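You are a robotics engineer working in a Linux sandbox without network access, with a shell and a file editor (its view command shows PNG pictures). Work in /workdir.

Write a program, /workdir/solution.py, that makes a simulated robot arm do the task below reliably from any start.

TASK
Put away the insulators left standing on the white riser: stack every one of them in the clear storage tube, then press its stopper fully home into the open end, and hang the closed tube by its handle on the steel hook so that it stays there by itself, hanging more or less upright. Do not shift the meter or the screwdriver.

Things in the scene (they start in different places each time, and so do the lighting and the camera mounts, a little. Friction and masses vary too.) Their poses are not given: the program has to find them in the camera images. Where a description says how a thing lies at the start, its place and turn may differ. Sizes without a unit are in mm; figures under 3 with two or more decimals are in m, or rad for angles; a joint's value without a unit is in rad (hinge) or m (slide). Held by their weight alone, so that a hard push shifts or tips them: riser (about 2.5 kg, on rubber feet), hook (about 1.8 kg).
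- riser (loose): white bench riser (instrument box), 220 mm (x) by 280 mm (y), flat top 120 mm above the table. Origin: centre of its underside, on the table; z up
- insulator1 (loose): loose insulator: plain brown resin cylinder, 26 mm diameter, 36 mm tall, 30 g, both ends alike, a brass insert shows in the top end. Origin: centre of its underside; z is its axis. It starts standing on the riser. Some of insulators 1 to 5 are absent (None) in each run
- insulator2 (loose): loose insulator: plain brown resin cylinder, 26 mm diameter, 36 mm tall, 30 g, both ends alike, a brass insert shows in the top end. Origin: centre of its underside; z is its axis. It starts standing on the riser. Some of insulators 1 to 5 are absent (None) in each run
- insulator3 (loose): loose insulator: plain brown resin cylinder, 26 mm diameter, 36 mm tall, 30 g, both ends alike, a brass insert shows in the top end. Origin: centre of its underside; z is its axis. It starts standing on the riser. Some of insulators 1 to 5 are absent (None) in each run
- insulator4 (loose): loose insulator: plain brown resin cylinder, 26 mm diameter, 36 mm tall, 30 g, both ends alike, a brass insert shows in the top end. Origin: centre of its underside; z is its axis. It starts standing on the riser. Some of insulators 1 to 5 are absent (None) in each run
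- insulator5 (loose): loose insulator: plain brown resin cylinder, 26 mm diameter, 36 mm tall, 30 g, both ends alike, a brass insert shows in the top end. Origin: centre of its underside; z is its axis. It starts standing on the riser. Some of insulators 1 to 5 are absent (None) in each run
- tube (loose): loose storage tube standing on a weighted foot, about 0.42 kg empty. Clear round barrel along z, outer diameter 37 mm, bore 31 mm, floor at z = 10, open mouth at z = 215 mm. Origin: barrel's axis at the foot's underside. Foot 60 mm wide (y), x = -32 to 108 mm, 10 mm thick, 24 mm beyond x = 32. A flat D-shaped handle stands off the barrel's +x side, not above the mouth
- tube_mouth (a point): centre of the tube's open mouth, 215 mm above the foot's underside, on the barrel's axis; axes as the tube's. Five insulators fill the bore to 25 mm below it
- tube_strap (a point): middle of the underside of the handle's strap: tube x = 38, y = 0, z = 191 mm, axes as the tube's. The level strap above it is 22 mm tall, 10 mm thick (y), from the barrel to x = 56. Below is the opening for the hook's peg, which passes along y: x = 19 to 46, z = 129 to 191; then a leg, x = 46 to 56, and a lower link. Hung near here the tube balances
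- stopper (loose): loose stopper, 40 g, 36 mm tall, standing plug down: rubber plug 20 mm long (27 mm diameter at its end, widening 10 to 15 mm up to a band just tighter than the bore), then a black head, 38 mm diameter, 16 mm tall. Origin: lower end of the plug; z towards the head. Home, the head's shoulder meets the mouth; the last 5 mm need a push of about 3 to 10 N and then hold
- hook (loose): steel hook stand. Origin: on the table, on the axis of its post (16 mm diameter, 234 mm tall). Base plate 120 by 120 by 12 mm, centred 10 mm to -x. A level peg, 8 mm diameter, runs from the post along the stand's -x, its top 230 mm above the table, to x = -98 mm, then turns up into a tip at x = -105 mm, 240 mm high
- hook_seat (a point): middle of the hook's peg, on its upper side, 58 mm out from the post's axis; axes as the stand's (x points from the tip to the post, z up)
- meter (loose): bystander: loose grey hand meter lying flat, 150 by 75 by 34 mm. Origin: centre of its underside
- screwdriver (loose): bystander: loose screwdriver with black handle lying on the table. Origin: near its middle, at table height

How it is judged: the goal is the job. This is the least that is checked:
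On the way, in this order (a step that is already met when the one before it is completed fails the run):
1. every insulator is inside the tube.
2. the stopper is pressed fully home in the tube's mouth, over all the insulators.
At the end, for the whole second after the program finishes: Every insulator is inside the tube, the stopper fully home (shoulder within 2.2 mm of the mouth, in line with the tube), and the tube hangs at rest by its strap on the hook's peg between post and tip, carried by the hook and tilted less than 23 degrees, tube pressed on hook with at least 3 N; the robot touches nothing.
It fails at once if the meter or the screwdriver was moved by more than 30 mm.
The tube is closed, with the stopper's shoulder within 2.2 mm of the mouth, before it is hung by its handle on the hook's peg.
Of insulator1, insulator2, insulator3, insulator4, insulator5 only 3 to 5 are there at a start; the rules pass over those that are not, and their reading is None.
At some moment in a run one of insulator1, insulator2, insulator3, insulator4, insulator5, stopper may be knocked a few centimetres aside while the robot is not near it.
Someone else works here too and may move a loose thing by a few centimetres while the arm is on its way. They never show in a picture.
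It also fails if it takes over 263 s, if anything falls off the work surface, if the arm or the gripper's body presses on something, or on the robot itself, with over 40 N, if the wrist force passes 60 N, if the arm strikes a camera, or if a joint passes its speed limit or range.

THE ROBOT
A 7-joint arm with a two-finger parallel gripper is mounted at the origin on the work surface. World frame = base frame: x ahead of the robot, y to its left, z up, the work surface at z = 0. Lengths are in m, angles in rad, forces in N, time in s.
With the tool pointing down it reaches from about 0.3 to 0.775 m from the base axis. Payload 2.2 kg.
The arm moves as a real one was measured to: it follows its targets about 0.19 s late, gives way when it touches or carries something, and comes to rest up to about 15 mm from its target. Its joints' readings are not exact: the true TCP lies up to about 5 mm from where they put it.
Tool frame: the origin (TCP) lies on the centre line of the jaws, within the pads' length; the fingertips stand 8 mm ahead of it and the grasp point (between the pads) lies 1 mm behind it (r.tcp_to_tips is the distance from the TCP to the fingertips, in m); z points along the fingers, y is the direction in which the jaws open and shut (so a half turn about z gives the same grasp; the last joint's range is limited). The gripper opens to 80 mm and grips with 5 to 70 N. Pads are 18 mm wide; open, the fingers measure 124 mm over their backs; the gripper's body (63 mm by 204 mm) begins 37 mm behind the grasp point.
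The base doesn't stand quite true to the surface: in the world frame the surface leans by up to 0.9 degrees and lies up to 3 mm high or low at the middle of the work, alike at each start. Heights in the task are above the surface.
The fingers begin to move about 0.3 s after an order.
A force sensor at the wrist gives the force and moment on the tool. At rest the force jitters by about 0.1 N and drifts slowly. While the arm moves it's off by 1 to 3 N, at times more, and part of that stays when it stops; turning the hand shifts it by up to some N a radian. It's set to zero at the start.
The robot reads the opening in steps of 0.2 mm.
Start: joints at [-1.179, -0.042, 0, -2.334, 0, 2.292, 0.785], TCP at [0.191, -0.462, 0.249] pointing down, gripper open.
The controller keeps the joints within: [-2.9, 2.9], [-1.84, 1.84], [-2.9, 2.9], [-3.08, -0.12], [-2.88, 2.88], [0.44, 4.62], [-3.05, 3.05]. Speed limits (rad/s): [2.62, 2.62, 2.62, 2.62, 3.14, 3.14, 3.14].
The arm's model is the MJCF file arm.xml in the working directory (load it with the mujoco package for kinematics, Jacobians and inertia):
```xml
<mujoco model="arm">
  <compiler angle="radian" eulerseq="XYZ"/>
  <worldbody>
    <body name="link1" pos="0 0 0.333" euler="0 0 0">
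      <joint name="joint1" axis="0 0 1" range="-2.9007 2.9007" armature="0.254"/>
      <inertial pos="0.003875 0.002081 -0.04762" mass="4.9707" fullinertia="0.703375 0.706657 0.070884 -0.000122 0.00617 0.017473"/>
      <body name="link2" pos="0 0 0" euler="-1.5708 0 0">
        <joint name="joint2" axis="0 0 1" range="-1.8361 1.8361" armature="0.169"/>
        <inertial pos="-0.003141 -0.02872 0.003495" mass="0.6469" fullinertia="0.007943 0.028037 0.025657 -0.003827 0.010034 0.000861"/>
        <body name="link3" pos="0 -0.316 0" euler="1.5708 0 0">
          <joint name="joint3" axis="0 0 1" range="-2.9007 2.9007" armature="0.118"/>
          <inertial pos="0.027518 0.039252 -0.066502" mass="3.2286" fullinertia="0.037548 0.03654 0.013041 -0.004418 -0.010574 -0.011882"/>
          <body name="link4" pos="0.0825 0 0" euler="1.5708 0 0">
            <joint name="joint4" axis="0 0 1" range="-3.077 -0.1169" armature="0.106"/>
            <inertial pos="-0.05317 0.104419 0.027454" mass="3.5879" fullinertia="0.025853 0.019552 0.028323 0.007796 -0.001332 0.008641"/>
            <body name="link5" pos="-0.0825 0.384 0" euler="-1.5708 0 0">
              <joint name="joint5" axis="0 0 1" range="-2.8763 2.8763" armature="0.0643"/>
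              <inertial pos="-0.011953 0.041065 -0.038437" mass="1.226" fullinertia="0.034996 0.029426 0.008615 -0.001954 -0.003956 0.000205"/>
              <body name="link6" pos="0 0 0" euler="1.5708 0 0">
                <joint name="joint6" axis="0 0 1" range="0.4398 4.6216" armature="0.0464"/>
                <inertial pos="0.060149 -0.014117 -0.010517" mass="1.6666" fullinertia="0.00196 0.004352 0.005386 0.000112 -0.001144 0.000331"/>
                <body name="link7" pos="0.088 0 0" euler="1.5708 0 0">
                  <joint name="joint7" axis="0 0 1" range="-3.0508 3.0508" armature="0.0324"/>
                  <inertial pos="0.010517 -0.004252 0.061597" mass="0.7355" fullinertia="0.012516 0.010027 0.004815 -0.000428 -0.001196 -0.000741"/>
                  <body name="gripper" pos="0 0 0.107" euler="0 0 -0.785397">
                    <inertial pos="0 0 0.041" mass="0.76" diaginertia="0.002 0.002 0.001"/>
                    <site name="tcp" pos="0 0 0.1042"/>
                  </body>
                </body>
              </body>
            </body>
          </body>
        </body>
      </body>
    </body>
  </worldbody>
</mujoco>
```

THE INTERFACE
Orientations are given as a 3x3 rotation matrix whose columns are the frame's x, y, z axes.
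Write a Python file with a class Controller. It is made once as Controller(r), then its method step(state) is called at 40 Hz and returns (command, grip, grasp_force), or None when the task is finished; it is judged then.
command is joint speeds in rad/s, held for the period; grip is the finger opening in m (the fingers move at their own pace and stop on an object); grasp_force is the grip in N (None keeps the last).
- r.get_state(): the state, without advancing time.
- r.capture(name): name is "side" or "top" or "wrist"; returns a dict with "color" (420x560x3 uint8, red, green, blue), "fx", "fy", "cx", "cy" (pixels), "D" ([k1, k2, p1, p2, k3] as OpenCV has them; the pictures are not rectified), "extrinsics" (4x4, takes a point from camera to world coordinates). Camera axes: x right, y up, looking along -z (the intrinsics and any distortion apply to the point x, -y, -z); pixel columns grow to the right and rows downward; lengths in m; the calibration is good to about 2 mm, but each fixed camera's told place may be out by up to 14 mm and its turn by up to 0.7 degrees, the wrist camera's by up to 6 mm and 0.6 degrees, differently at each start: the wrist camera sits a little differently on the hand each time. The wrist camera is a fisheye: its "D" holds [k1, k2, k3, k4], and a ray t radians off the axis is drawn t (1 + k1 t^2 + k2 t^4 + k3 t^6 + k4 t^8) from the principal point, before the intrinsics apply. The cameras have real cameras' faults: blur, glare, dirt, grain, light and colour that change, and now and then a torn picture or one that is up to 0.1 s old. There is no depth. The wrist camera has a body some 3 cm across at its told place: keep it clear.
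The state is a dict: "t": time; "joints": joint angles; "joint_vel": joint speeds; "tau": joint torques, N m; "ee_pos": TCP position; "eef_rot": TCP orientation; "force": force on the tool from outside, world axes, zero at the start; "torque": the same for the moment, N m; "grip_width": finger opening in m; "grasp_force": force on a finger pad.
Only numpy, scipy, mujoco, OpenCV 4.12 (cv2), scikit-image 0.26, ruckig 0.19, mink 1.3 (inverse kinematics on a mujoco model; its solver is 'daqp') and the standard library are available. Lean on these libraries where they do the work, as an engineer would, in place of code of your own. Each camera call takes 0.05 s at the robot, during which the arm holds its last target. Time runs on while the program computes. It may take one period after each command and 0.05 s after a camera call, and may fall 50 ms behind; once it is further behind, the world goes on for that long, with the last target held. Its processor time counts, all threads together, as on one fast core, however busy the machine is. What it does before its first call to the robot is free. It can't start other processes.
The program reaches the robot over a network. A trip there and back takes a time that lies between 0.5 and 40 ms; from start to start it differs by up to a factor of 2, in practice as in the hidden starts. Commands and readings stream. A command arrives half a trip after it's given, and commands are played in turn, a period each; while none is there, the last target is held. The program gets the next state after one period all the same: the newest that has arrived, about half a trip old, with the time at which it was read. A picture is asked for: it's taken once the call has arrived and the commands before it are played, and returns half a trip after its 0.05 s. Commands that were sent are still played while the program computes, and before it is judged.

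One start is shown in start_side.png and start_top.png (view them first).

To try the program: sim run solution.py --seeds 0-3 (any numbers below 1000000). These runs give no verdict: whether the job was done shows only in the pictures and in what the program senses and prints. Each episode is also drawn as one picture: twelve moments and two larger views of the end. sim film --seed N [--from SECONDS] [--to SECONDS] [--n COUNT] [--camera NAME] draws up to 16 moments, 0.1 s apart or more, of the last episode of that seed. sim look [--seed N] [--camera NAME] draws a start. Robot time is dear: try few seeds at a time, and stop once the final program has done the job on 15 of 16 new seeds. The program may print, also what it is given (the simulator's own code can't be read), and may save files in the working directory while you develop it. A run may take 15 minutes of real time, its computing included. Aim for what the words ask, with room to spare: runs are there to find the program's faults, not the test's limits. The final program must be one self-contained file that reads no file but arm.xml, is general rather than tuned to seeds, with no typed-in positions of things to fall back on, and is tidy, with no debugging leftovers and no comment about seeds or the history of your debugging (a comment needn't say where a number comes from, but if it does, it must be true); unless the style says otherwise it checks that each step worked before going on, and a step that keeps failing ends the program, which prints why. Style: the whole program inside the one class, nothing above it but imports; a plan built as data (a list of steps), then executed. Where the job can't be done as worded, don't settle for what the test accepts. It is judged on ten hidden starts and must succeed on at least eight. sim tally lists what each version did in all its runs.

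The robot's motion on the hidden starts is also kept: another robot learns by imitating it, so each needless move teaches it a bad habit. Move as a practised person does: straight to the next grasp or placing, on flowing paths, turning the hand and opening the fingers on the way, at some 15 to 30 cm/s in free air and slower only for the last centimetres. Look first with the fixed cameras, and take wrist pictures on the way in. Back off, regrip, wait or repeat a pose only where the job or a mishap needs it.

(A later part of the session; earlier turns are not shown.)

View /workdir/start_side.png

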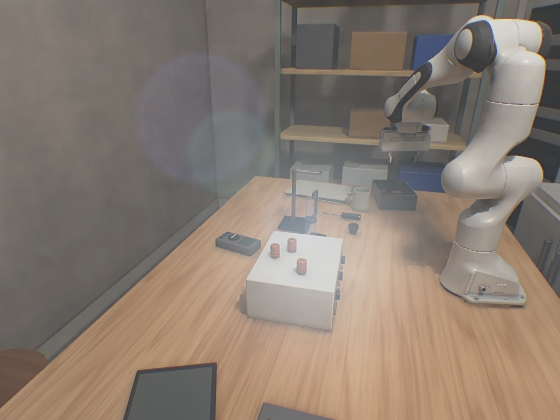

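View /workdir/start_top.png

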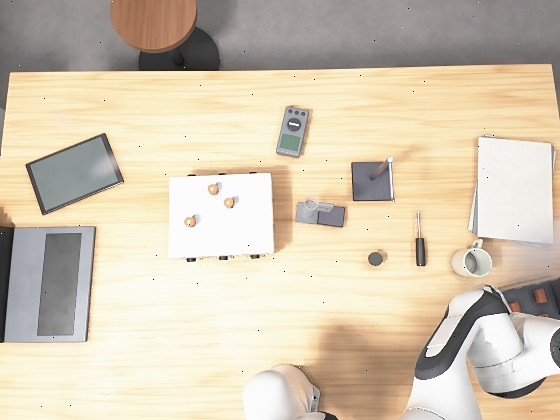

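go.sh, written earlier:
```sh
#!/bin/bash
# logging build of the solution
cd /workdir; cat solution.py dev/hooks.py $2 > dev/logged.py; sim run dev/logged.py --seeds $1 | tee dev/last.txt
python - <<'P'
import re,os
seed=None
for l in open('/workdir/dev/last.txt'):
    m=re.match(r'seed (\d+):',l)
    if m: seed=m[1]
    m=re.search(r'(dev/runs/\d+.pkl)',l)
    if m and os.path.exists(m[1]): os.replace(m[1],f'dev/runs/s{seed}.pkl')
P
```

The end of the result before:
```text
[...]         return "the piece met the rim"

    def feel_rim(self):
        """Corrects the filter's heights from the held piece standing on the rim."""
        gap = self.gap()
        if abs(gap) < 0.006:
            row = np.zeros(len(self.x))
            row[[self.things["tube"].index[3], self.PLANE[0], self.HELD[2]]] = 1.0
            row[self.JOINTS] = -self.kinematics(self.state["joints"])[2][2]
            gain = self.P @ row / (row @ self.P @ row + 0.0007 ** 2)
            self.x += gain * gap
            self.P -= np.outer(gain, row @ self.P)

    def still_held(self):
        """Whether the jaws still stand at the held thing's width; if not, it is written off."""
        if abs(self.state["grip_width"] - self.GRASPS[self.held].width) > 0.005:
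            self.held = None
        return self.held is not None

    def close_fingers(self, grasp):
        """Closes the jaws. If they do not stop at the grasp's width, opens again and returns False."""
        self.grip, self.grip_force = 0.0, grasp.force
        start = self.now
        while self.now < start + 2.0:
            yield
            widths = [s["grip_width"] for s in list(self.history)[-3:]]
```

```bash
cd /workdir && cat > /tmp/e.py <<'E'
import sys; sys.path.insert(0,'dev')
import edit
from edit import *
rep('''            return contrast[0] < -0.6 or contrast @ self.GREY_ON_WOOD > 0.1
''','''            return contrast[0] < (-0.6 if picture.camera == "top" else -0.25) or contrast @ self.GREY_ON_WOOD > 0.1
''')
rep('''        if not bumped and self.gap() < -0.007:
            return None
''','''        if not bumped and self.gap() < -0.007:
            aimed_at = self.pose("tube")[1]
            yield from self.look(["tube"], "tube")
            if np.linalg.norm(self.pose("tube")[1] - aimed_at) < 0.012:
                return None
            yield from self.back_off(self.GATE + 0.025)
            return "the piece went down beside the tube"
''')
rep('''and returns once it is past the rim."""''','''and returns once it is seen inside the rim."""''')
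rep('''        yield from self.until(self.now + 0.1)
        yield from self.watch_pieces()
''','''        yield from self.watch_pieces()
''')
rep('''"""Starts the held piece down to the given depth and returns once it is seen inside the rim."""''','''"""Starts the held piece down to the given depth. Returns once it is past the rim, unless it missed."""''')
save()
E
python /tmp/e.py; cp solution.py dev/v10.py; time sim run solution.py --seeds 300-303
```

```text
seed 300: ran (45.69 s, 0.37 s of it while the program computed)
  peaks (forces smoothed over 0.04 s; joint_speed as a share of its limit): {'wrist_N': 19.82, 'joint_speed': 0.61}
  printed:
    Done after 44.4 s: 5 insulators in the closed tube, which hangs on the hook.
seed 301: ran (50.37 s, 0.44 s of it while the program computed)
  peaks (forces smoothed over 0.04 s; joint_speed as a share of its limit): {'wrist_N': 19.34, 'joint_speed': 0.37}; upsets: ['tube was moved 23 mm at 3.9 s']
  printed:
    Done after 49.1 s: 5 insulators in the closed tube, which hangs on the hook.
seed 302: ran (47.91 s, 0.36 s of it while the program computed)
  peaks (forces smoothed over 0.04 s; joint_speed as a share of its limit): {'wrist_N': 20.81, 'joint_speed': 0.51}; upsets: ['tube was moved 35 mm at 6.5 s']
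  printed:
    Done after 46.6 s: 5 insulators in the closed tube, which hangs on the hook.
seed 303: ran (53.66 s, 0.37 s of it while the program computed)
  peaks (forces smoothed over 0.04 s; joint_speed as a share of its limit): {'wrist_N': 20.45, 'joint_speed': 0.34}
  printed:
    Done after 52.4 s: 5 insulators in the closed tube, which hangs on the hook.
seed 300 drawn, picture: /workdir/pics/film_79_300.png
seed 301 drawn, picture: /workdir/pics/film_79_301.png
seed 302 drawn, picture: /workdir/pics/film_79_302.png
seed 303 drawn, picture: /workdir/pics/film_79_303.png
4 run

real	3m20.947s
user	0m0.071s
sys	0m0.012s
```

```bash
cd /workdir && cat > dev/ends.py <<'E'
import sys,glob,os,cv2,numpy as np
L=[]
for s in sys.argv[1:]:
    f=max(glob.glob(f'/workdir/pics/film_*_{s}.png'),key=os.path.getmtime); im=cv2.imread(f)
    side=cv2.resize(im[450+55:450+205,900+75:900+225],(450,450),interpolation=cv2.INTER_CUBIC)
    w=cv2.resize(im[675+110:675+335,180:405],(450,450),interpolation=cv2.INTER_CUBIC); top=im[675:1125,650:1150]
    r=np.hstack([side,w,top]); cv2.putText(r,s,(5,25),0,.9,(255,255,255),2); L.append(r)
cv2.imwrite('/workdir/dev/T.png',np.vstack(L))
E
python dev/ends.py 300 301 302 303; sim run solution.py --seeds 304-307
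```

View /workdir/dev/T.png

```text
seed 304: ran (65.13 s, 0.47 s of it while the program computed)
  peaks (forces smoothed over 0.04 s; joint_speed as a share of its limit): {'wrist_N': 28.09, 'joint_speed': 0.61}
  printed:
    41.5 s, 'pick stopper': the fingers did not close on it; trying again.
    Done after 63.8 s: 5 insulators in the closed tube, which hangs on the hook.
seed 305: ran (47.13 s, 0.53 s of it while the program computed)
  peaks (forces smoothed over 0.04 s; joint_speed as a share of its limit): {'wrist_N': 19.62, 'joint_speed': 0.32}; upsets: ['tube was moved 32 mm at 2.2 s', 'insulator2 knocked at 18.7 s']
  printed:
    Done after 45.8 s: 5 insulators in the closed tube, which hangs on the hook.
seed 306: ran (61.18 s, 0.76 s of it while the program computed)
  peaks (forces smoothed over 0.04 s; joint_speed as a share of its limit): {'wrist_N': 19.77, 'joint_speed': 0.49}; upsets: ['tube was moved 31 mm at 6.3 s']
  printed:
    Done after 59.9 s: 5 insulators in the closed tube, which hangs on the hook.
seed 307: ran (55.58 s, 0.46 s of it while the program computed)
  peaks (forces smoothed over 0.04 s; joint_speed as a share of its limit): {'wrist_N': 19.27, 'joint_speed': 0.32}
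  printed:
    36.7 s, 'press_stopper': the tube is not where it was; trying again.
    Done after 54.3 s: 4 insulators in the closed tube, which hangs on the hook.
seed 304 drawn, picture: /workdir/pics/film_83_304.png
seed 305 drawn, picture: /workdir/pics/film_83_305.png
seed 306 drawn, picture: /workdir/pics/film_83_306.png
seed 307 drawn, picture: /workdir/pics/film_83_307.png
4 run
```

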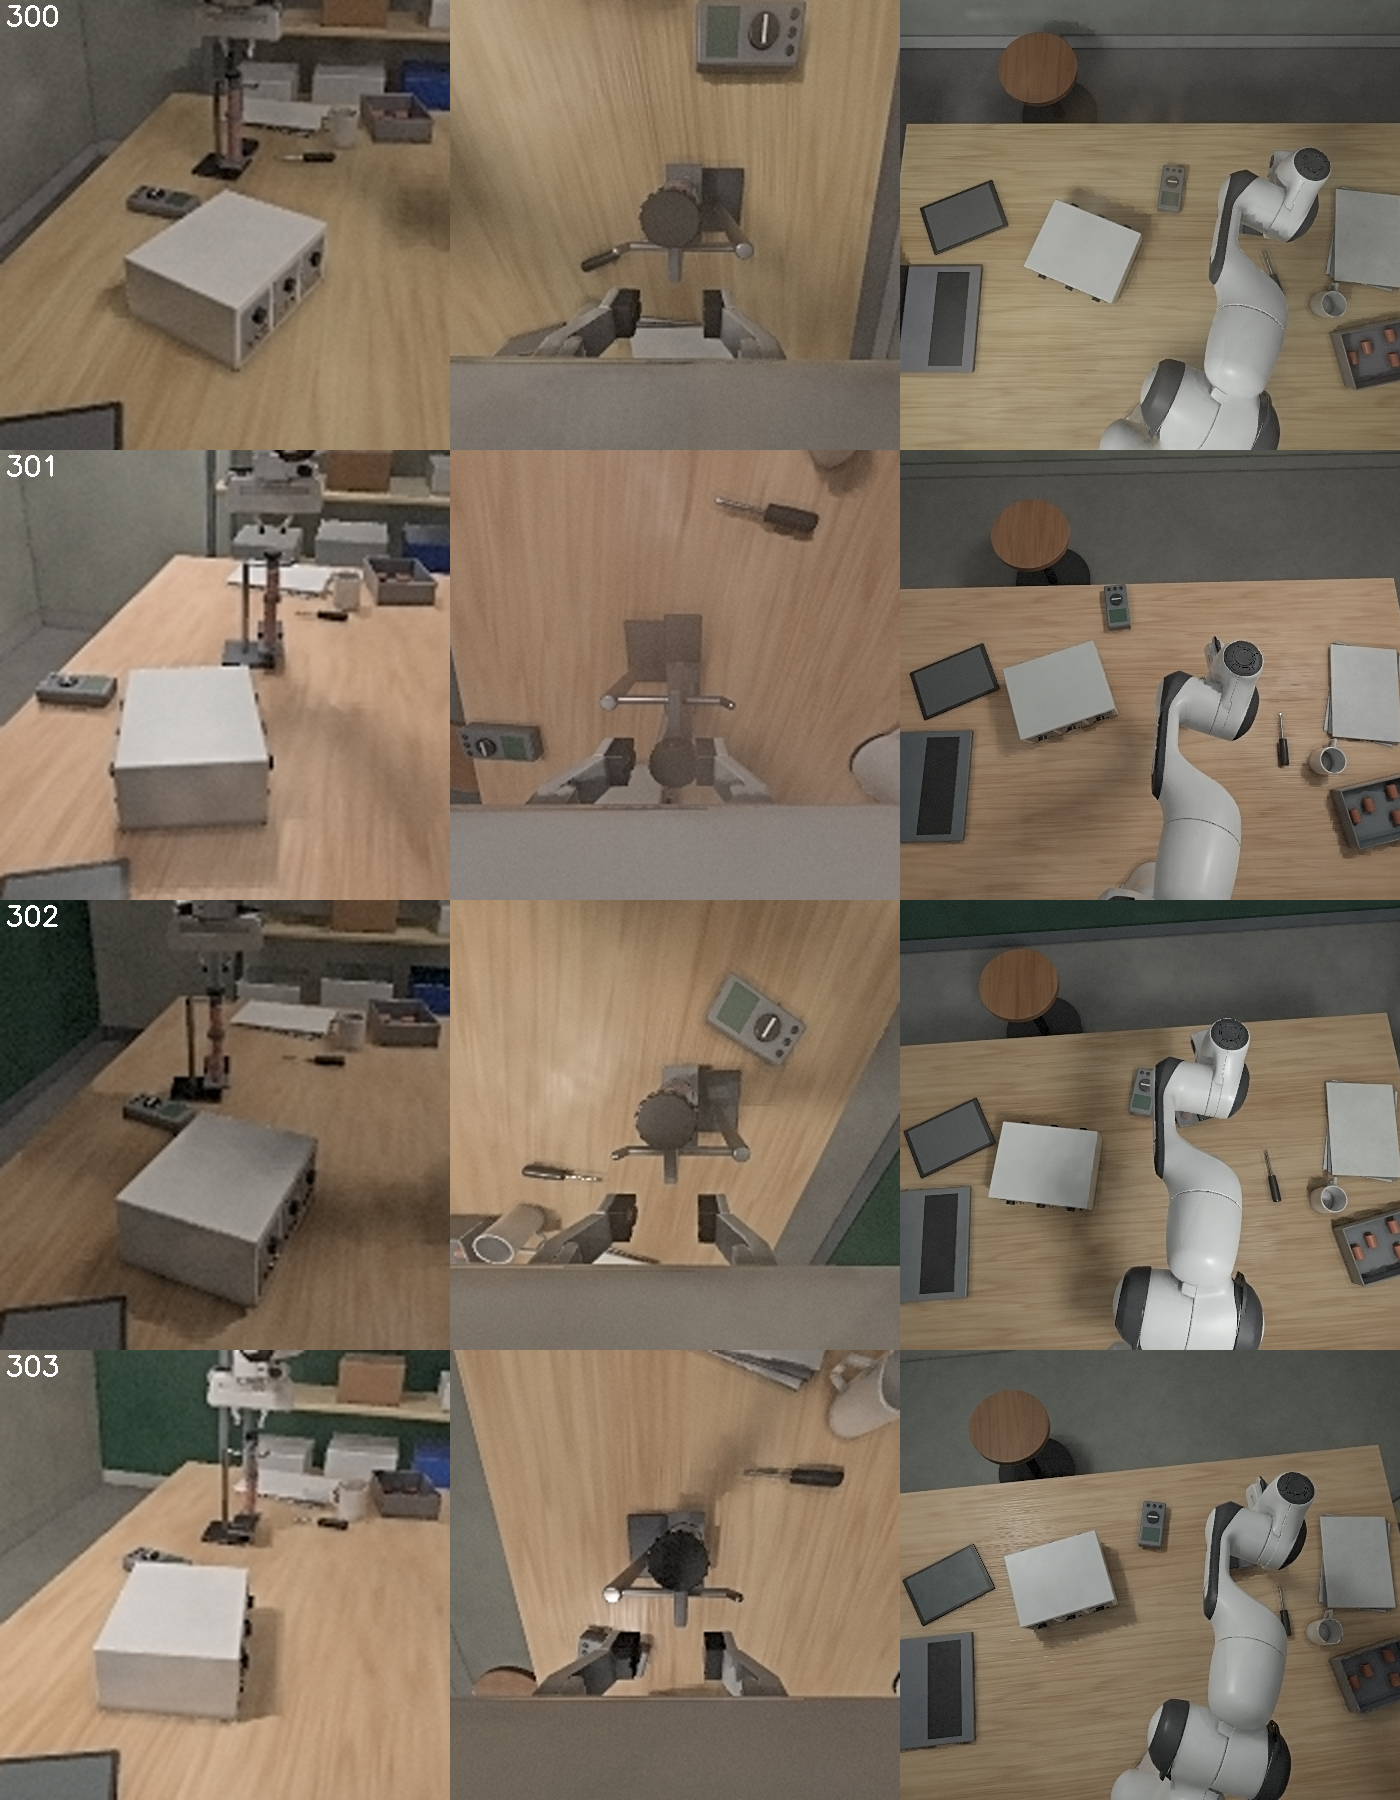

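```bash
cd /workdir && sim film --seed 304 --from 38 --to 45.5 --n 16 --camera wrist; sed -i 's/s.pics\[70:-8\]/s.pics[78:-4]/' dev/hooks.py; bash dev/go.sh 304,307; python dev/ev.py 304 36 48 | cut -c1-100;  python dev/ev.py 307 31 42 | cut -c1-100
```

```text
picture: /workdir/pics/part_4_304.png
seed 304: ran (61.45 s, 0.4 s of it while the program computed)
  peaks (forces smoothed over 0.04 s; joint_speed as a share of its limit): {'wrist_N': 22.14, 'joint_speed': 0.61}
  printed:
    40.7 s, 'pick stopper': the fingers did not close on it; trying again.
    Done after 60.0 s: 5 insulators in the closed tube, which hangs on the hook.
    dev/runs/224445131.pkl mount [-3.3  3.7 -2.3  7.8 -5.  -5.8] joints [  1.8  -1.7   0.9   0.9  14.4   1.9 -14.5] plane [-0.7 18.9  3. ] swell -0.42
seed 307: ran (56.95 s, 0.45 s of it while the program computed)
  peaks (forces smoothed over 0.04 s; joint_speed as a share of its limit): {'wrist_N': 19.2, 'joint_speed': 0.37}
  printed:
    38.2 s, 'press_stopper': the tube is not where it was; trying again.
    Done after 55.5 s: 4 insulators in the closed tube, which hangs on the hook.
    dev/runs/224451746.pkl mount [-0.6 -5.3 -2.8  3.4 -9.7  3.6] joints [  1.3   0.2   1.   -1.2  16.6   1.3 -11.5] plane [-2.9 13.8  4.7] swell -0.19
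seed 304 drawn, picture: /workdir/pics/film_85_304.png
seed 307 drawn, picture: /workdir/pics/film_85_307.png
2 run
 36.44 PIC 54 wrist v=0.060
 36.44    stopper q=0.97 sh=1.00 L=62 sur=0.1 lag=2 d=[ 0.  0. -0. -0.]
 36.44    riser q=0.60 sh=1.00 L=325 sur=0.2 lag=-1 d=[-0.  -0.  -0.1 -0. ]
 36.44    tube q=0.66 sh=0.90 L=354 sur=1.6 lag=-5 d=[ 0.   0.1 -0.7  0. ]
 36.44    hook q=0.69 sh=1.00 L=540 sur=2.6 lag=-3 d=[ 0.   0.1  0.2 -0. ]
 36.44 stroke [-0.   0.1 -0.1  0.4 -0.1 -0.1]
 37.21 PIC 55 wrist v=0.055
 37.21    stopper q=0.95 sh=1.00 L=60 sur=0.0 lag=0 d=[0. 0. 0. 0.]
 37.21    hook q=0.74 sh=0.61 L=297 sur=0.4 lag=1 d=[-0.   0.  -0.1  0. ]
 37.21    tube q=0.64 sh=1.00 L=440 sur=1.7 lag=0 d=[ 0.   0.1 -0.2 -0. ]
 37.21 stroke [ 0.   0.  -0.   0.4 -0.  -0.1]
 37.95 PIC 56 wrist v=0.204
 37.95      weak riser None
 37.95    stopper q=0.92 sh=1.00 L=72 sur=0.2 lag=1 d=[-0.  0.  0.  0.]
 37.95    tube q=0.53 sh=1.00 L=783 sur=0.9 lag=0 d=[0. 0. 1. 0.]
 37.95 stroke [-0.   0.  -0.  -0.  -0.4 -0. ]
 38.44 PIC 57 wrist v=0.144
 38.44    stopper q=0.81 sh=1.00 L=138 sur=0.9 lag=7 d=[0.  0.2 0.  0. ]
 38.44 stroke [-0.   0.4 -0.2  0.5  0.1  0.4]
 38.44 stroke [  0.5   0.1 -24.    0.5  -0.3   0.3]
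 40.74 === pick
 40.77 stroke [ -0.5  -0.1 -11.7  -0.5   0.3  -3.6]
 40.95 PIC 58 wrist v=0.006
 40.95    stopper q=0.72 sh=1.00 L=150 sur=3.7 lag=6 d=[-0.   0.8  0.  -0.1]
 40.95 stroke [-0.1  1.1 -0.7  1.4  0.2  1.5]
 40.95 stroke [  0.5   0.2 -24.    0.7  -0.4   0.3]
 41.99 PIC 59 wrist v=0.000
 41.99    pads q=0.94 sh=1.00 L=40 sur=0.1 lag=0 d=[-0. -0. -0.]
 41.99    held q=0.77 sh=0.71 L=135 sur=2.6 lag=0 d=[-0.7  0.   1.1]
 41.99 === press_stopper
 43.88 PIC 60 wrist v=0.230
 43.88      weak tube q=0.29 sh=1.00 L=568
 43.96      weak tube q=0.38 sh=1.00 L=561
 43.98      weak tube q=0.51 sh=1.00 L=592
 43.98      weak tube q=0.35 sh=1.00 L=572
 44.01    tube q=0.58 sh=1.00 L=589 sur=19.5 lag=60 d=[ 0.4  0.2  0.9 -0. ]
 44.01 stroke [ 0.3  0.2 -0.   0.2  0.1 -0.4]
 44.62 PIC 61 wrist v=0.098
 44.62      weak tube q=0.31 sh=1.00 L=289
 44.72    riser q=0.68 sh=1.00 L=346 sur=0.1 lag=1 d=[-0. -0.  0. -0.]
 44.72    hook q=0.77 sh=0.95 L=383 sur=1.9 lag=-1 d=[-0.  0.  0. -0.]
 44.72    tube q=0.65 sh=1.00 L=313 sur=75.0 lag=-1 d=[0. 0. 0. 0.] REJECT
 44.72 MOVED tube way0 [19.4  6.3  5. ]
 44.72    tube q=0.65 sh=1.00 L=313 sur=1.0 lag=-0 d=[-2.3  1.9  4.9  0. ]
 44.72 stroke [17.2  8.1  0.3 -0.3 -0.4 -0.1]
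 45.28 PIC 62 wrist v=0.073
 45.28    tube q=0.56 sh=0.65 L=207 sur=4.4 lag=-14 d=[  0.7  -0.6 -53.7   0. ]
 45.28 stroke [ 0.7 -0.6  0.   0.8 -0.8 -0.4]
 45.62 PIC 63 wrist v=0.006
 45.62    tube q=0.53 sh=0.64 L=206 sur=5.4 lag=1 d=[ -0.7  -0.  -10.5   0. ]
 45.62 stroke [-0.7 -0.1  0.   1.4 -0.9 -0.3]
 45.62 stroke [  0.6   0.4 -34.    0.8  -0.2   1. ]
 46.32 PIC 64 wrist v=0.056
 46.32    tube q=0.54 sh=0.60 L=213 sur=4.6 lag=-18 d=[-0.  -0.3 -5.1  0. ]
 46.32 ENTRY track [-0.   0.1] F=[ 0.4 -0.2 -0.5]
 46.97 PROUD -1.1 F=[-3.  -0.8 20.2]
 47.39 stroke [-38.5  -1.    0.    2.3  -0.1 -81.3]
 47.39 stroke [  0.    0.  -21.8   0.    0.    0. ]
 47.39 === take_tube
 31.92 PIC 47 wrist v=0.000
 31.92    pads q=0.82 sh=1.00 L=40 sur=0.0 lag=0 d=[-0.  0.  0.]
 31.92    held q=0.65 sh=0.71 L=141 sur=0.6 lag=0 d=[0.  0.  0.5]
 31.92 === press_stopper
 33.25 PIC 48 wrist v=0.200
 33.25      weak tube None
 33.25      weak riser None
 33.25 stroke [ 0. -0.  0.  0.  0.  0.]
 34.02 PIC 49 wrist v=0.296
 34.02      weak riser None
 34.02    hook q=0.78 sh=1.00 L=643 sur=0.9 lag=-0 d=[ 0.   0.  -0.1  0. ]
 34.02 stroke [-0.   0.  -0.  -0.1  0.1  0. ]
 34.76 PIC 50 wrist v=0.203
 34.76    tube q=0.67 sh=0.95 L=234 sur=1.7 lag=4 d=[0.  0.  0.8 0. ]
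 34.76    riser q=0.96 sh=0.62 L=161 sur=0.3 lag=5 d=[ 0.1  0.  -0.1  0. ]
 34.76    hook q=0.76 sh=1.00 L=329 sur=4.1 lag=-1 d=[0.1 0.1 0.1 0. ]
 34.76 stroke [ 0.3  0.1 -0.  -0.6  1.   0.2]
 35.50 PIC 51 wrist v=0.210
 35.50    tube q=0.71 sh=0.95 L=233 sur=1.7 lag=-5 d=[0.  0.  0.9 0. ]
 35.50    riser q=0.97 sh=0.62 L=161 sur=0.3 lag=-6 d=[ 0.   0.  -0.1  0. ]
 35.50    hook q=0.81 sh=1.00 L=326 sur=4.2 lag=5 d=[ 0.1  0.1  0.3 -0. ]
 35.50 stroke [ 0.2  0.  -0.  -0.4  0.8  0.1]
 36.17 PIC 52 wrist v=0.033
 36.17      weak tube q=0.42 sh=0.64 L=200
 36.22      weak tube q=0.42 sh=0.64 L=200
 36.22      weak tube q=0.44 sh=0.66 L=193
 36.24      weak tube q=0.43 sh=0.64 L=210
 36.24      weak tube q=0.14 sh=0.87 L=322
 36.24 stroke [0. 0. 0. 0. 0. 0.]
 36.58 PIC 53 wrist v=0.000
 36.58      weak tube q=0.39 sh=0.64 L=202
 36.63      weak tube q=0.39 sh=0.64 L=202
 36.66      weak tube q=0.43 sh=0.66 L=194
 36.66      weak tube q=0.13 sh=0.81 L=277
 36.68      weak tube q=0.42 sh=0.64 L=212
 36.68 stroke [0. 0. 0. 0. 0. 0.]
 37.02 PIC 54 wrist v=0.000
 37.02      weak tube q=0.40 sh=0.64 L=202
 37.10      weak tube q=0.42 sh=0.65 L=213
 37.12      weak tube q=0.43 sh=0.66 L=194
 37.12      weak tube q=0.12 sh=0.81 L=278
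 37.15      weak tube q=0.43 sh=0.64 L=212
 37.15 stroke [0. 0. 0. 0. 0. 0.]
 38.17 PIC 55 wrist v=0.001
 38.17      weak tube q=0.38 sh=0.68 L=213
 38.17    tube q=0.55 sh=0.83 L=226 sur=11.3 lag=0 d=[0.2 0.  3.6 0. ]
 38.17 stroke [  0.4   0.1 -69.7   2.5  -1.5   5.8]
 38.17 === press_stopper
 39.01 PIC 56 wrist v=0.043
 39.01      weak tube q=0.43 sh=0.65 L=202
 39.08      weak tube q=0.43 sh=0.65 L=202
 39.08      weak tube q=0.43 sh=0.66 L=192
 39.11      weak tube q=0.13 sh=0.89 L=328
 39.13      weak tube q=0.08 sh=0.75 L=252
 39.13      weak tube q=0.38 sh=0.46 L=183
 39.13    tube q=0.43 sh=0.65 L=202 sur=14.9 lag=-19 d=[ 0.3 -0.4 -1.9  0. ]
 39.13 stroke [ 0.2 -0.3  0.1  0.3 -1.5 -0.3]
 39.13 stroke [  0.4   0.4 -34.    0.9  -0.1   1.1]
 39.83 PIC 57 wrist v=0.056
 39.83      weak tube q=0.44 sh=0.62 L=213
 39.90      weak tube q=0.44 sh=0.62 L=213
 39.90      weak tube q=0.14 sh=0.68 L=260
 39.92      weak tube q=0.43 sh=0.64 L=205
 39.92      weak tube q=0.13 sh=0.62 L=260
 39.95      weak tube q=0.40 sh=0.36 L=165
 39.95    tube q=0.44 sh=0.62 L=213 sur=12.7 lag=-12 d=[ 0.4 -0.5 -0.7  0. ]
 39.95 ENTRY track [ 0.1 -0.6] F=[-1.1  1.7  2.9]
 40.58 PROUD -1.8 F=[-1.   1.4 19.1]
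 41.00 stroke [-30.8  21.5   0.    2.5  -1.6  -1.5]
 41.00 stroke [  0.    0.  -23.9   0.    0.    0. ]
 41.00 === take_tube
```

```bash
cd /workdir/dev && python pl.py 304 33 48; python raw.py 304 57 58 59 60 61 63; cp T.png S.png; python rp.py tube 307:52 307:53 307:55 307:57 304:63 304:64; python - <<'E'
import pickle,numpy as np
d=pickle.load(open('runs/s304.pkl','rb')); p=d['pics'][57]
for n,t in p['things'].items(): print(n,p['x'][t['index']].round(3))
print(p['state']['ee_pos'],np.arctan2(*p['state']['eef_rot'][1::-1,0]))
print([(round(l['t'],2),round(l['grip_width']*1e3,1)) for l in d['log'] if 38.9<l['t']<39.7 or 41.5<l['t']<42.1])
E
```

View /workdir/dev/P.png

View /workdir/dev/S.png

View /workdir/dev/T.png

```text
riser [ 0.551  0.224  2.79  -0.   ]
hook [ 0.57  -0.348 -0.281  0.   ]
meter [ 0.762  0.02   2.951 -0.   ]
tube [ 5.04e-01 -1.27e-01 -3.03e+00 -1.00e-03]
stopper [ 0.457 -0.255 -0.     0.   ]
[ 0.45366823 -0.25636586  0.06217608] 1.89226796054354
[(38.92, 56.0), (38.94, 56.0), (38.97, 56.0), (38.99, 56.0), (39.02, 56.0), (39.04, 56.0), (39.07, 56.0), (39.09, 56.0), (39.12, 55.8), (39.14, 54.9), (39.17, 53.2), (39.19, 51.3), (39.22, 49.1), (39.24, 46.8), (39.27, 44.4), (39.29, 41.9), (39.32, 39.5), (39.34, 37.0), (39.37, 35.5), (39.39, 35.2), (39.42, 35.0), (39.44, 34.8), (39.47, 34.8), (39.49, 34.8), (39.52, 34.6), (39.54, 34.6), (39.57, 34.6), (39.59, 34.6), (39.62, 34.6), (39.64, 34.6), (39.67, 34.6), (39.69, 34.6), (41.52, 56.0), (41.55, 56.0), (41.58, 56.0), (41.6, 56.0), (41.62, 55.8), (41.65, 54.9), (41.67, 53.2), (41.7, 51.3), (41.73, 49.1), (41.75, 46.8), (41.77, 44.4), (41.8, 41.9), (41.83, 39.5), (41.85, 37.2), (41.88, 36.8), (41.9, 36.8), (41.99, 36.8), (42.02, 36.8), (42.04, 36.8), (42.07, 36.8), (42.09, 36.8)]
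```

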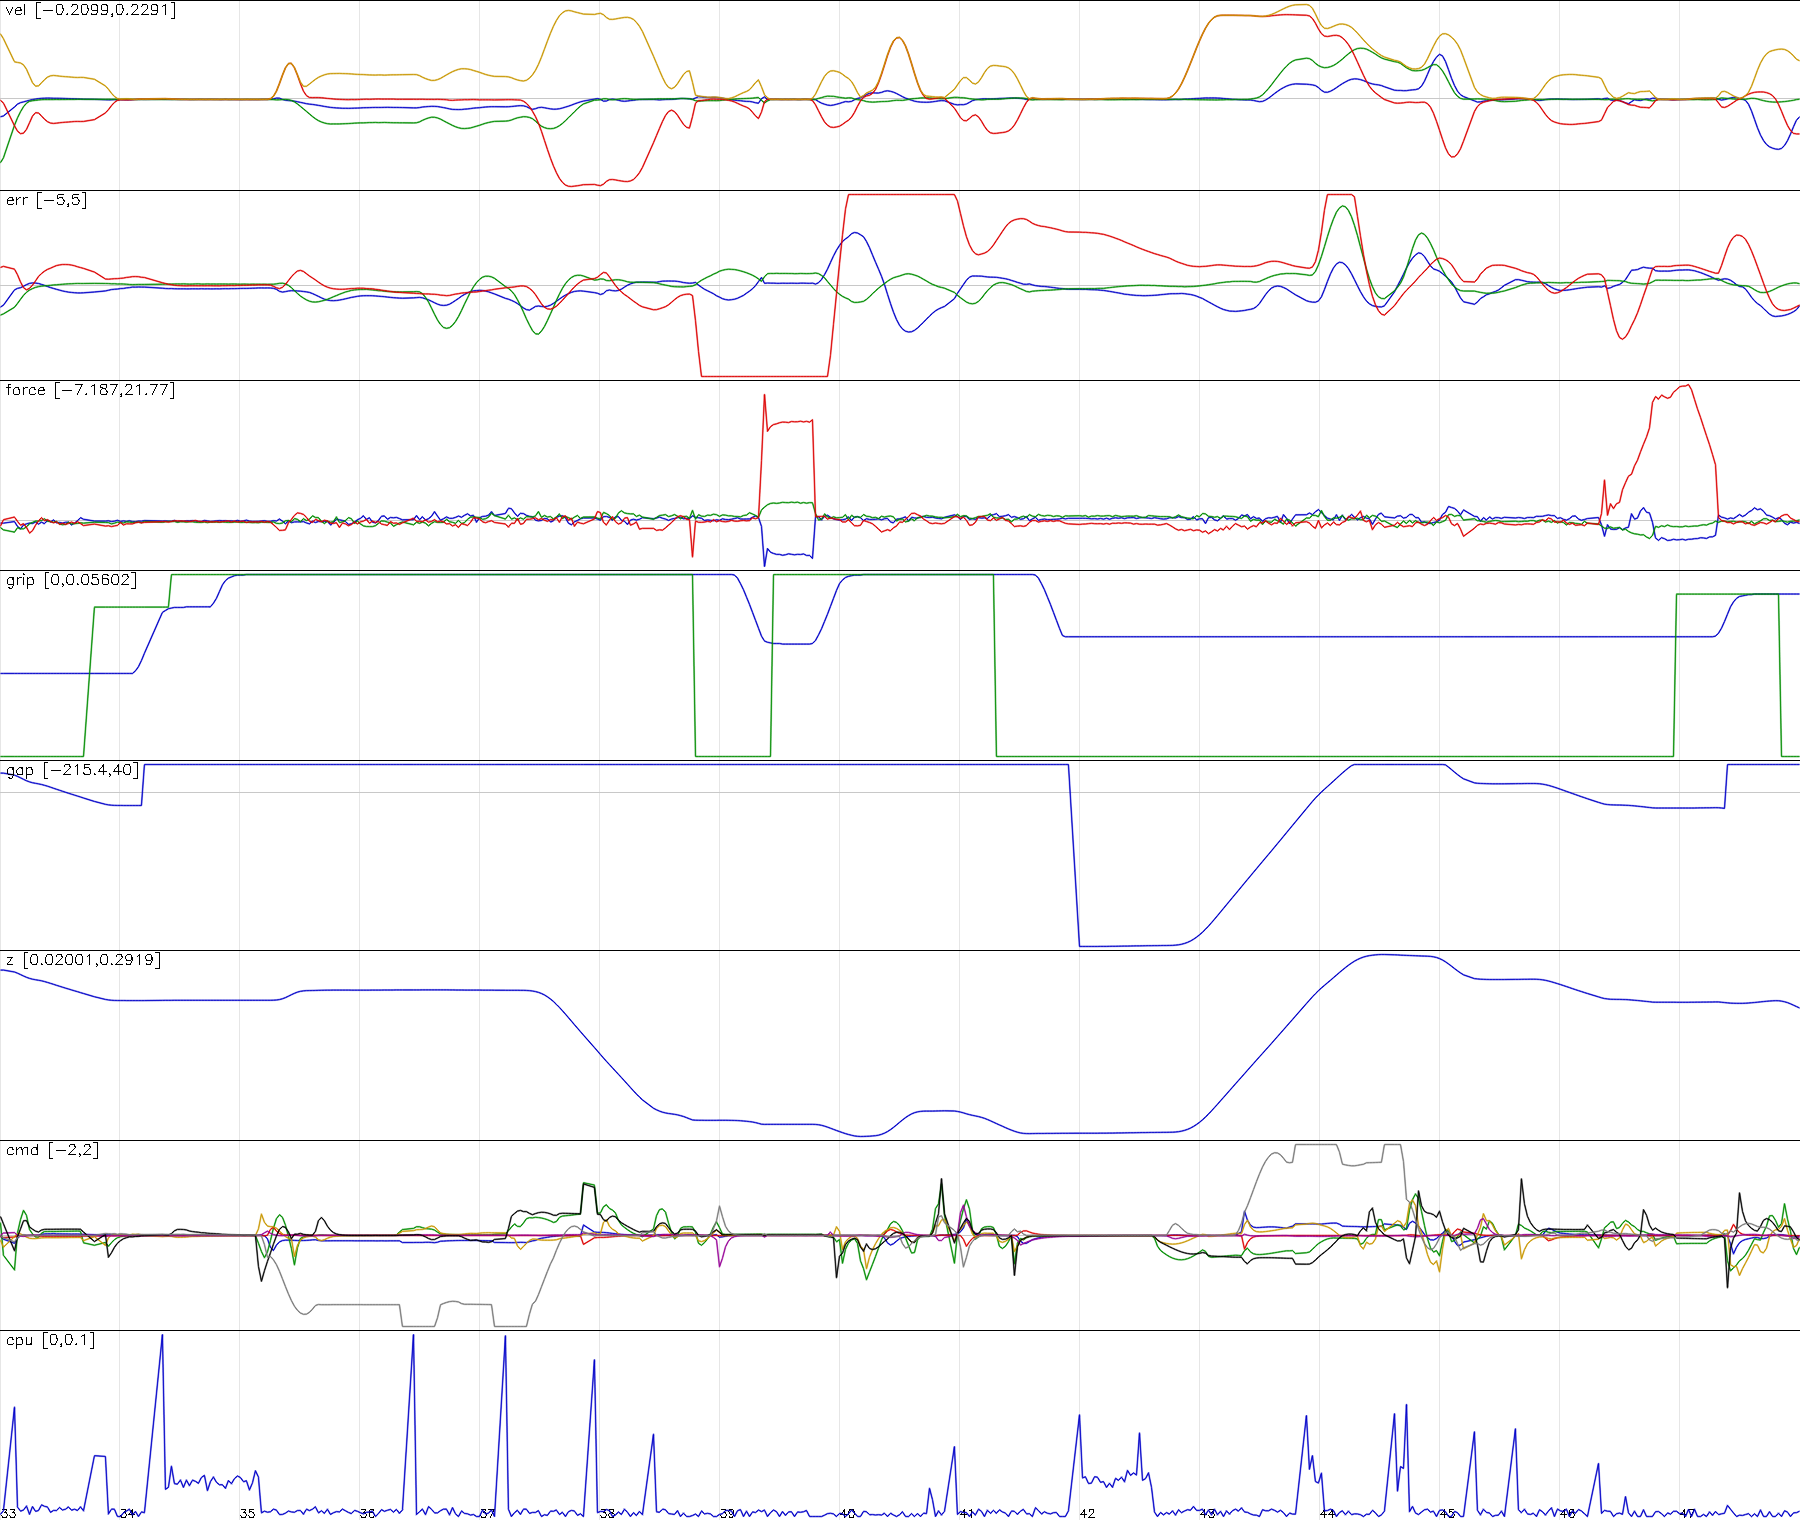

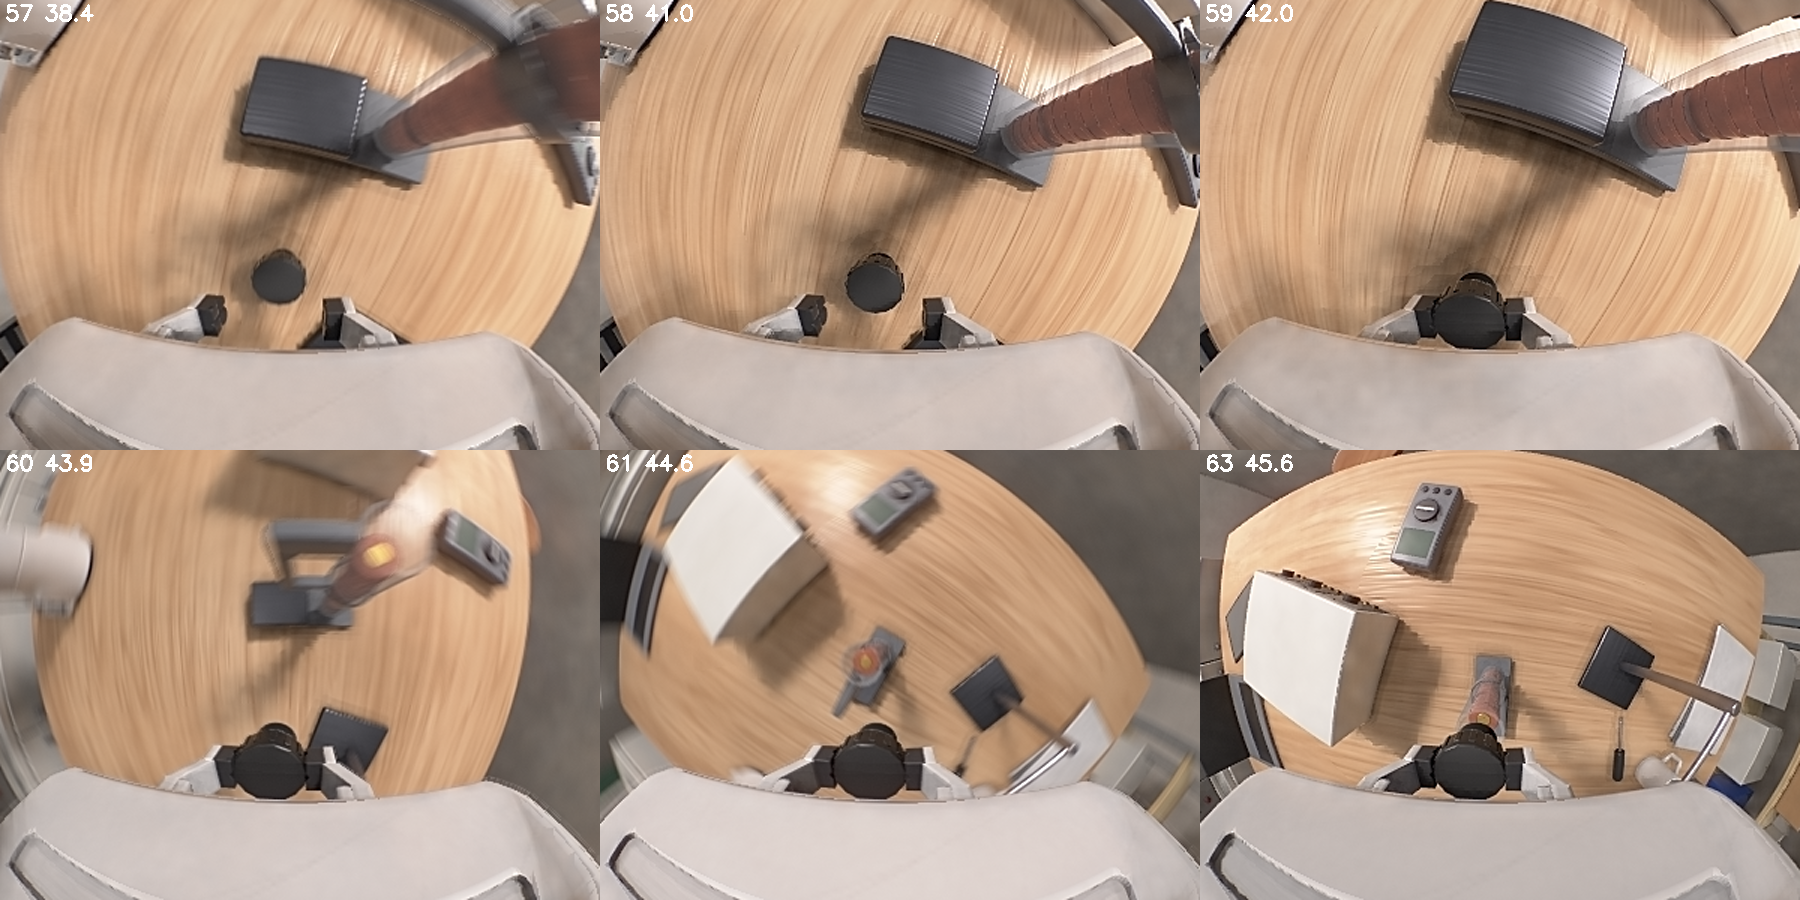

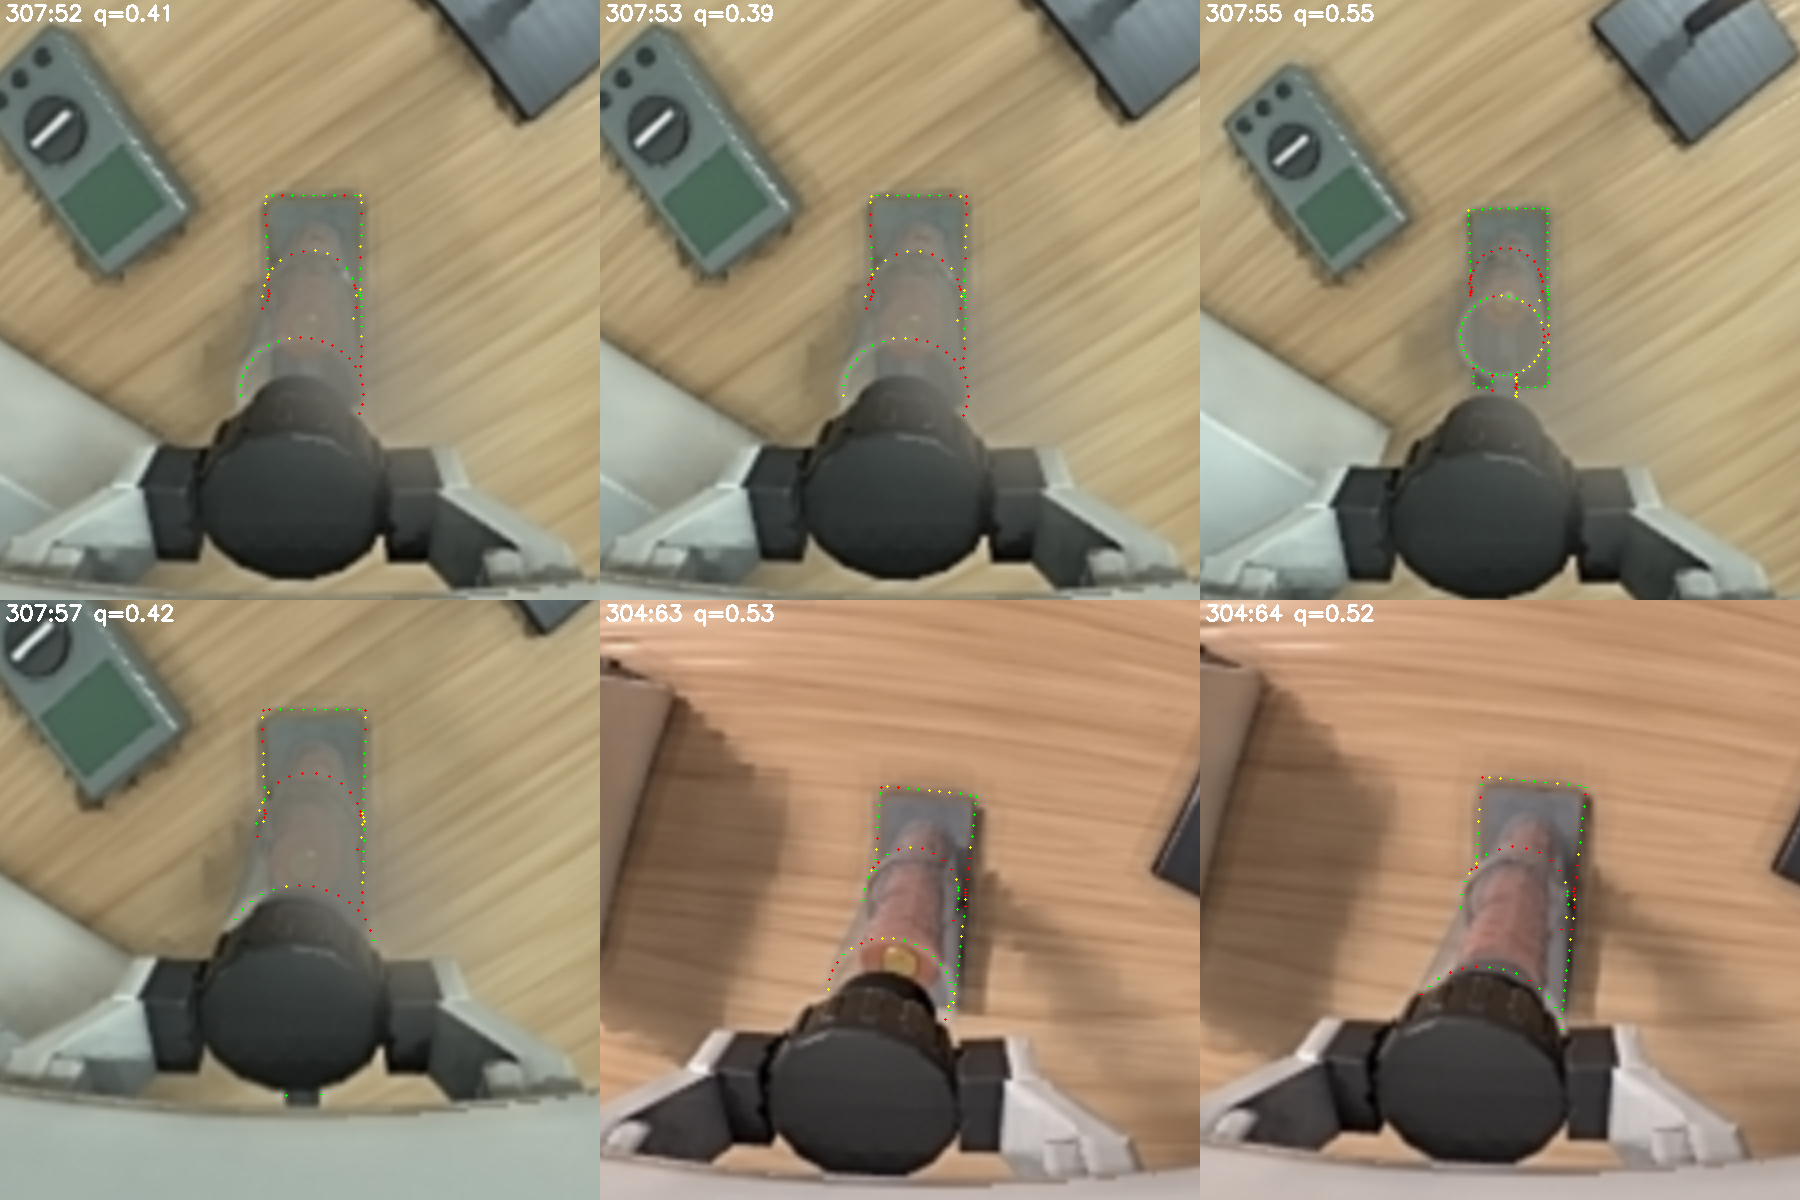

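```bash
cd /workdir && cat > /tmp/e.py <<'E'
import sys; sys.path.insert(0,'dev')
import edit
from edit import *
a=edit.s.index('    @staticmethod\n    def distances'); b=edit.s.index('    def clearance')
edit.s=edit.s[:a]+'''    def distances(self, path, boxes, points, sideways=1.0):
        """For each pose of the path, the least distance from the hand and the wrist to the points.

        Level distances are scaled by sideways: places are less sure than heights.
        """
        def least(frames, boxes, points):
            local = (points[None] - path[:, None, :3]) @ frames
            local = np.ascontiguousarray(local.transpose(2, 0, 1), np.float32)
            squares = [sum((scale * np.maximum(np.abs(local[k] - box[k]) - box[3 + k], 0)) ** 2
                           for k, scale in enumerate((sideways, sideways, 1.0))).min(1, initial=1.0)
                       for box in boxes.astype(np.float32)]
            return np.sqrt(np.min(squares, axis=0))

        turns = Rotation.from_rotvec(path[:, 3:] * [1, 1, 0]) * Rotation.from_rotvec(path[:, 3:] * [0, 0, 1])
        tools = turns.as_matrix() * [1, -1, -1]
        wrists = self.wrist_frames(path[:, :3], tools[..., 2])
        tall = points[points[:, 2] > path[:, 2].min() + 0.08]
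        return np.minimum(least(tools, boxes, points), least(wrists, self.WRIST, tall))

    @staticmethod
    def wrist_frames(places, pointing):
        """The tool frames turned about z until y is the sixth joint's axis. Lengths are the arm's."""
        x, y, z = (places - 0.211 * pointing).T
        reach, drop = np.hypot(x, y) - 0.088, 0.333 - z
        span = np.hypot(reach, drop)
        slope = np.arctan2(drop, reach) + np.arccos(np.minimum(1, (span ** 2 + 0.0476) / (0.786 * span))) - 0.212
        forearm = np.c_[x, y, -np.tan(np.minimum(slope, 1.45)) * np.hypot(x, y)]
        axis = np.cross(pointing, forearm)
        axis /= np.linalg.norm(axis, axis=1)[:, None]
        return np.stack([np.cross(axis, pointing), axis, pointing], axis=2)

'''+edit.s[b:]
rep('''    USED = [0, 1, 3, 4, 5, 6]       # joint 3 stays put, which fixes the elbow
''','''    USED = [0, 1, 3, 4, 5, 6]       # joint 3 stays put, which fixes the elbow
    # Boxes (centre, half size) around the sixth joint's housing, which juts out to the arm's left.
    WRIST = np.array([(-88, -41, -225, 34, 89, 66), (-100, -41, -235, 62, 89, 58), (-40, -4, -225, 50, 52, 66)]) / 1000
''')
save()
E
python /tmp/e.py; cd dev; cat > t19.py <<'E'
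from rp import *
d=load(304); c,pic=restore(d,57)
for pose in ([.45,-.25,.03,0,0,1],[.4,0,.03,.25,0,0],[.6,.2,.03,-.2,.15,.4],[.35,-.2,.05,0,.25,0],[.55,.2,.15,1.1,.3,1.9]):
    pose=np.array(pose); q=c.joints_for(pose); Rr,p,J=c.kinematics(q); F=c.wrist_frames(p[None],Rr[None,:,2])[0]
    print('axis err',np.degrees(np.arccos(abs(F[:,1]@J[3:,5]))).round(1),'wrist centre',(c.data.xpos[6]-p)@F,'link5 y',c.data.xmat[5].reshape(3,3)[:,1]@F)
for sd in '304 307 1 13 2 3 4 5 6 7 8ok 9 10 11 12 101 102 211 103 104 105 106'.split():
    d=load(sd); k=[k for k,p in enumerate(d['pics']) if p['held']=='stopper'][0]-2; c,pic=restore(d,k)
    pts=np.vstack([c.shapes[n].cloud@c.pose(n)[0].T+c.pose(n)[1] for n in ('tube','hook')])
    L=[l for l in d['log'] if l['ee_pos'][2]<.12]; path=np.array([np.r_[l['ee_pos'],0,0,0] for l in L])
    r=c.distances(path,np.array([[0,0,1,0,0,0.]]),pts); print(sd,round(r.min()*1e3),end=' | ')
    if sd=='304': print([(round(l['ee_pos'][2]*1e3),round(x*1e3)) for l,x in zip(L,r) if 38.5<l['t']<38.95])
E
python t19.py
```

```text
axis err 0.0 wrist centre [-0.09  0.   -0.21] link5 y [-0. -1.  0.]
axis err 19.6 wrist centre [-0.08 -0.03 -0.21] link5 y [ 0.33 -0.94  0.  ]
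axis err 3.2 wrist centre [-0.09  0.   -0.21] link5 y [-0.06 -1.    0.  ]
axis err 4.2 wrist centre [-0.09  0.01 -0.21] link5 y [-0.07 -1.    0.  ]
axis err 13.1 wrist centre [-0.09 -0.02 -0.21] link5 y [ 0.23 -0.97  0.  ]
304 0 | [(56, 6), (55, 5), (54, 4), (54, 4), (53, 3), (52, 2), (51, 1), (50, 0), (48, 0), (46, 0), (45, 0), (44, 0), (44, 0), (44, 0), (44, 0), (44, 0), (44, 0), (44, 0)]
307 59 | 1 96 | 13 66 | 2 0 | 3 63 | 4 137 | 5 18 | 6 47 | 7 69 | 8ok 129 | 9 165 | 10 0 | 11 80 | 12 78 | 101 91 | 102 50 | 211 22 | 103 63 | 104 55 | 105 0 | 106 63 |
```

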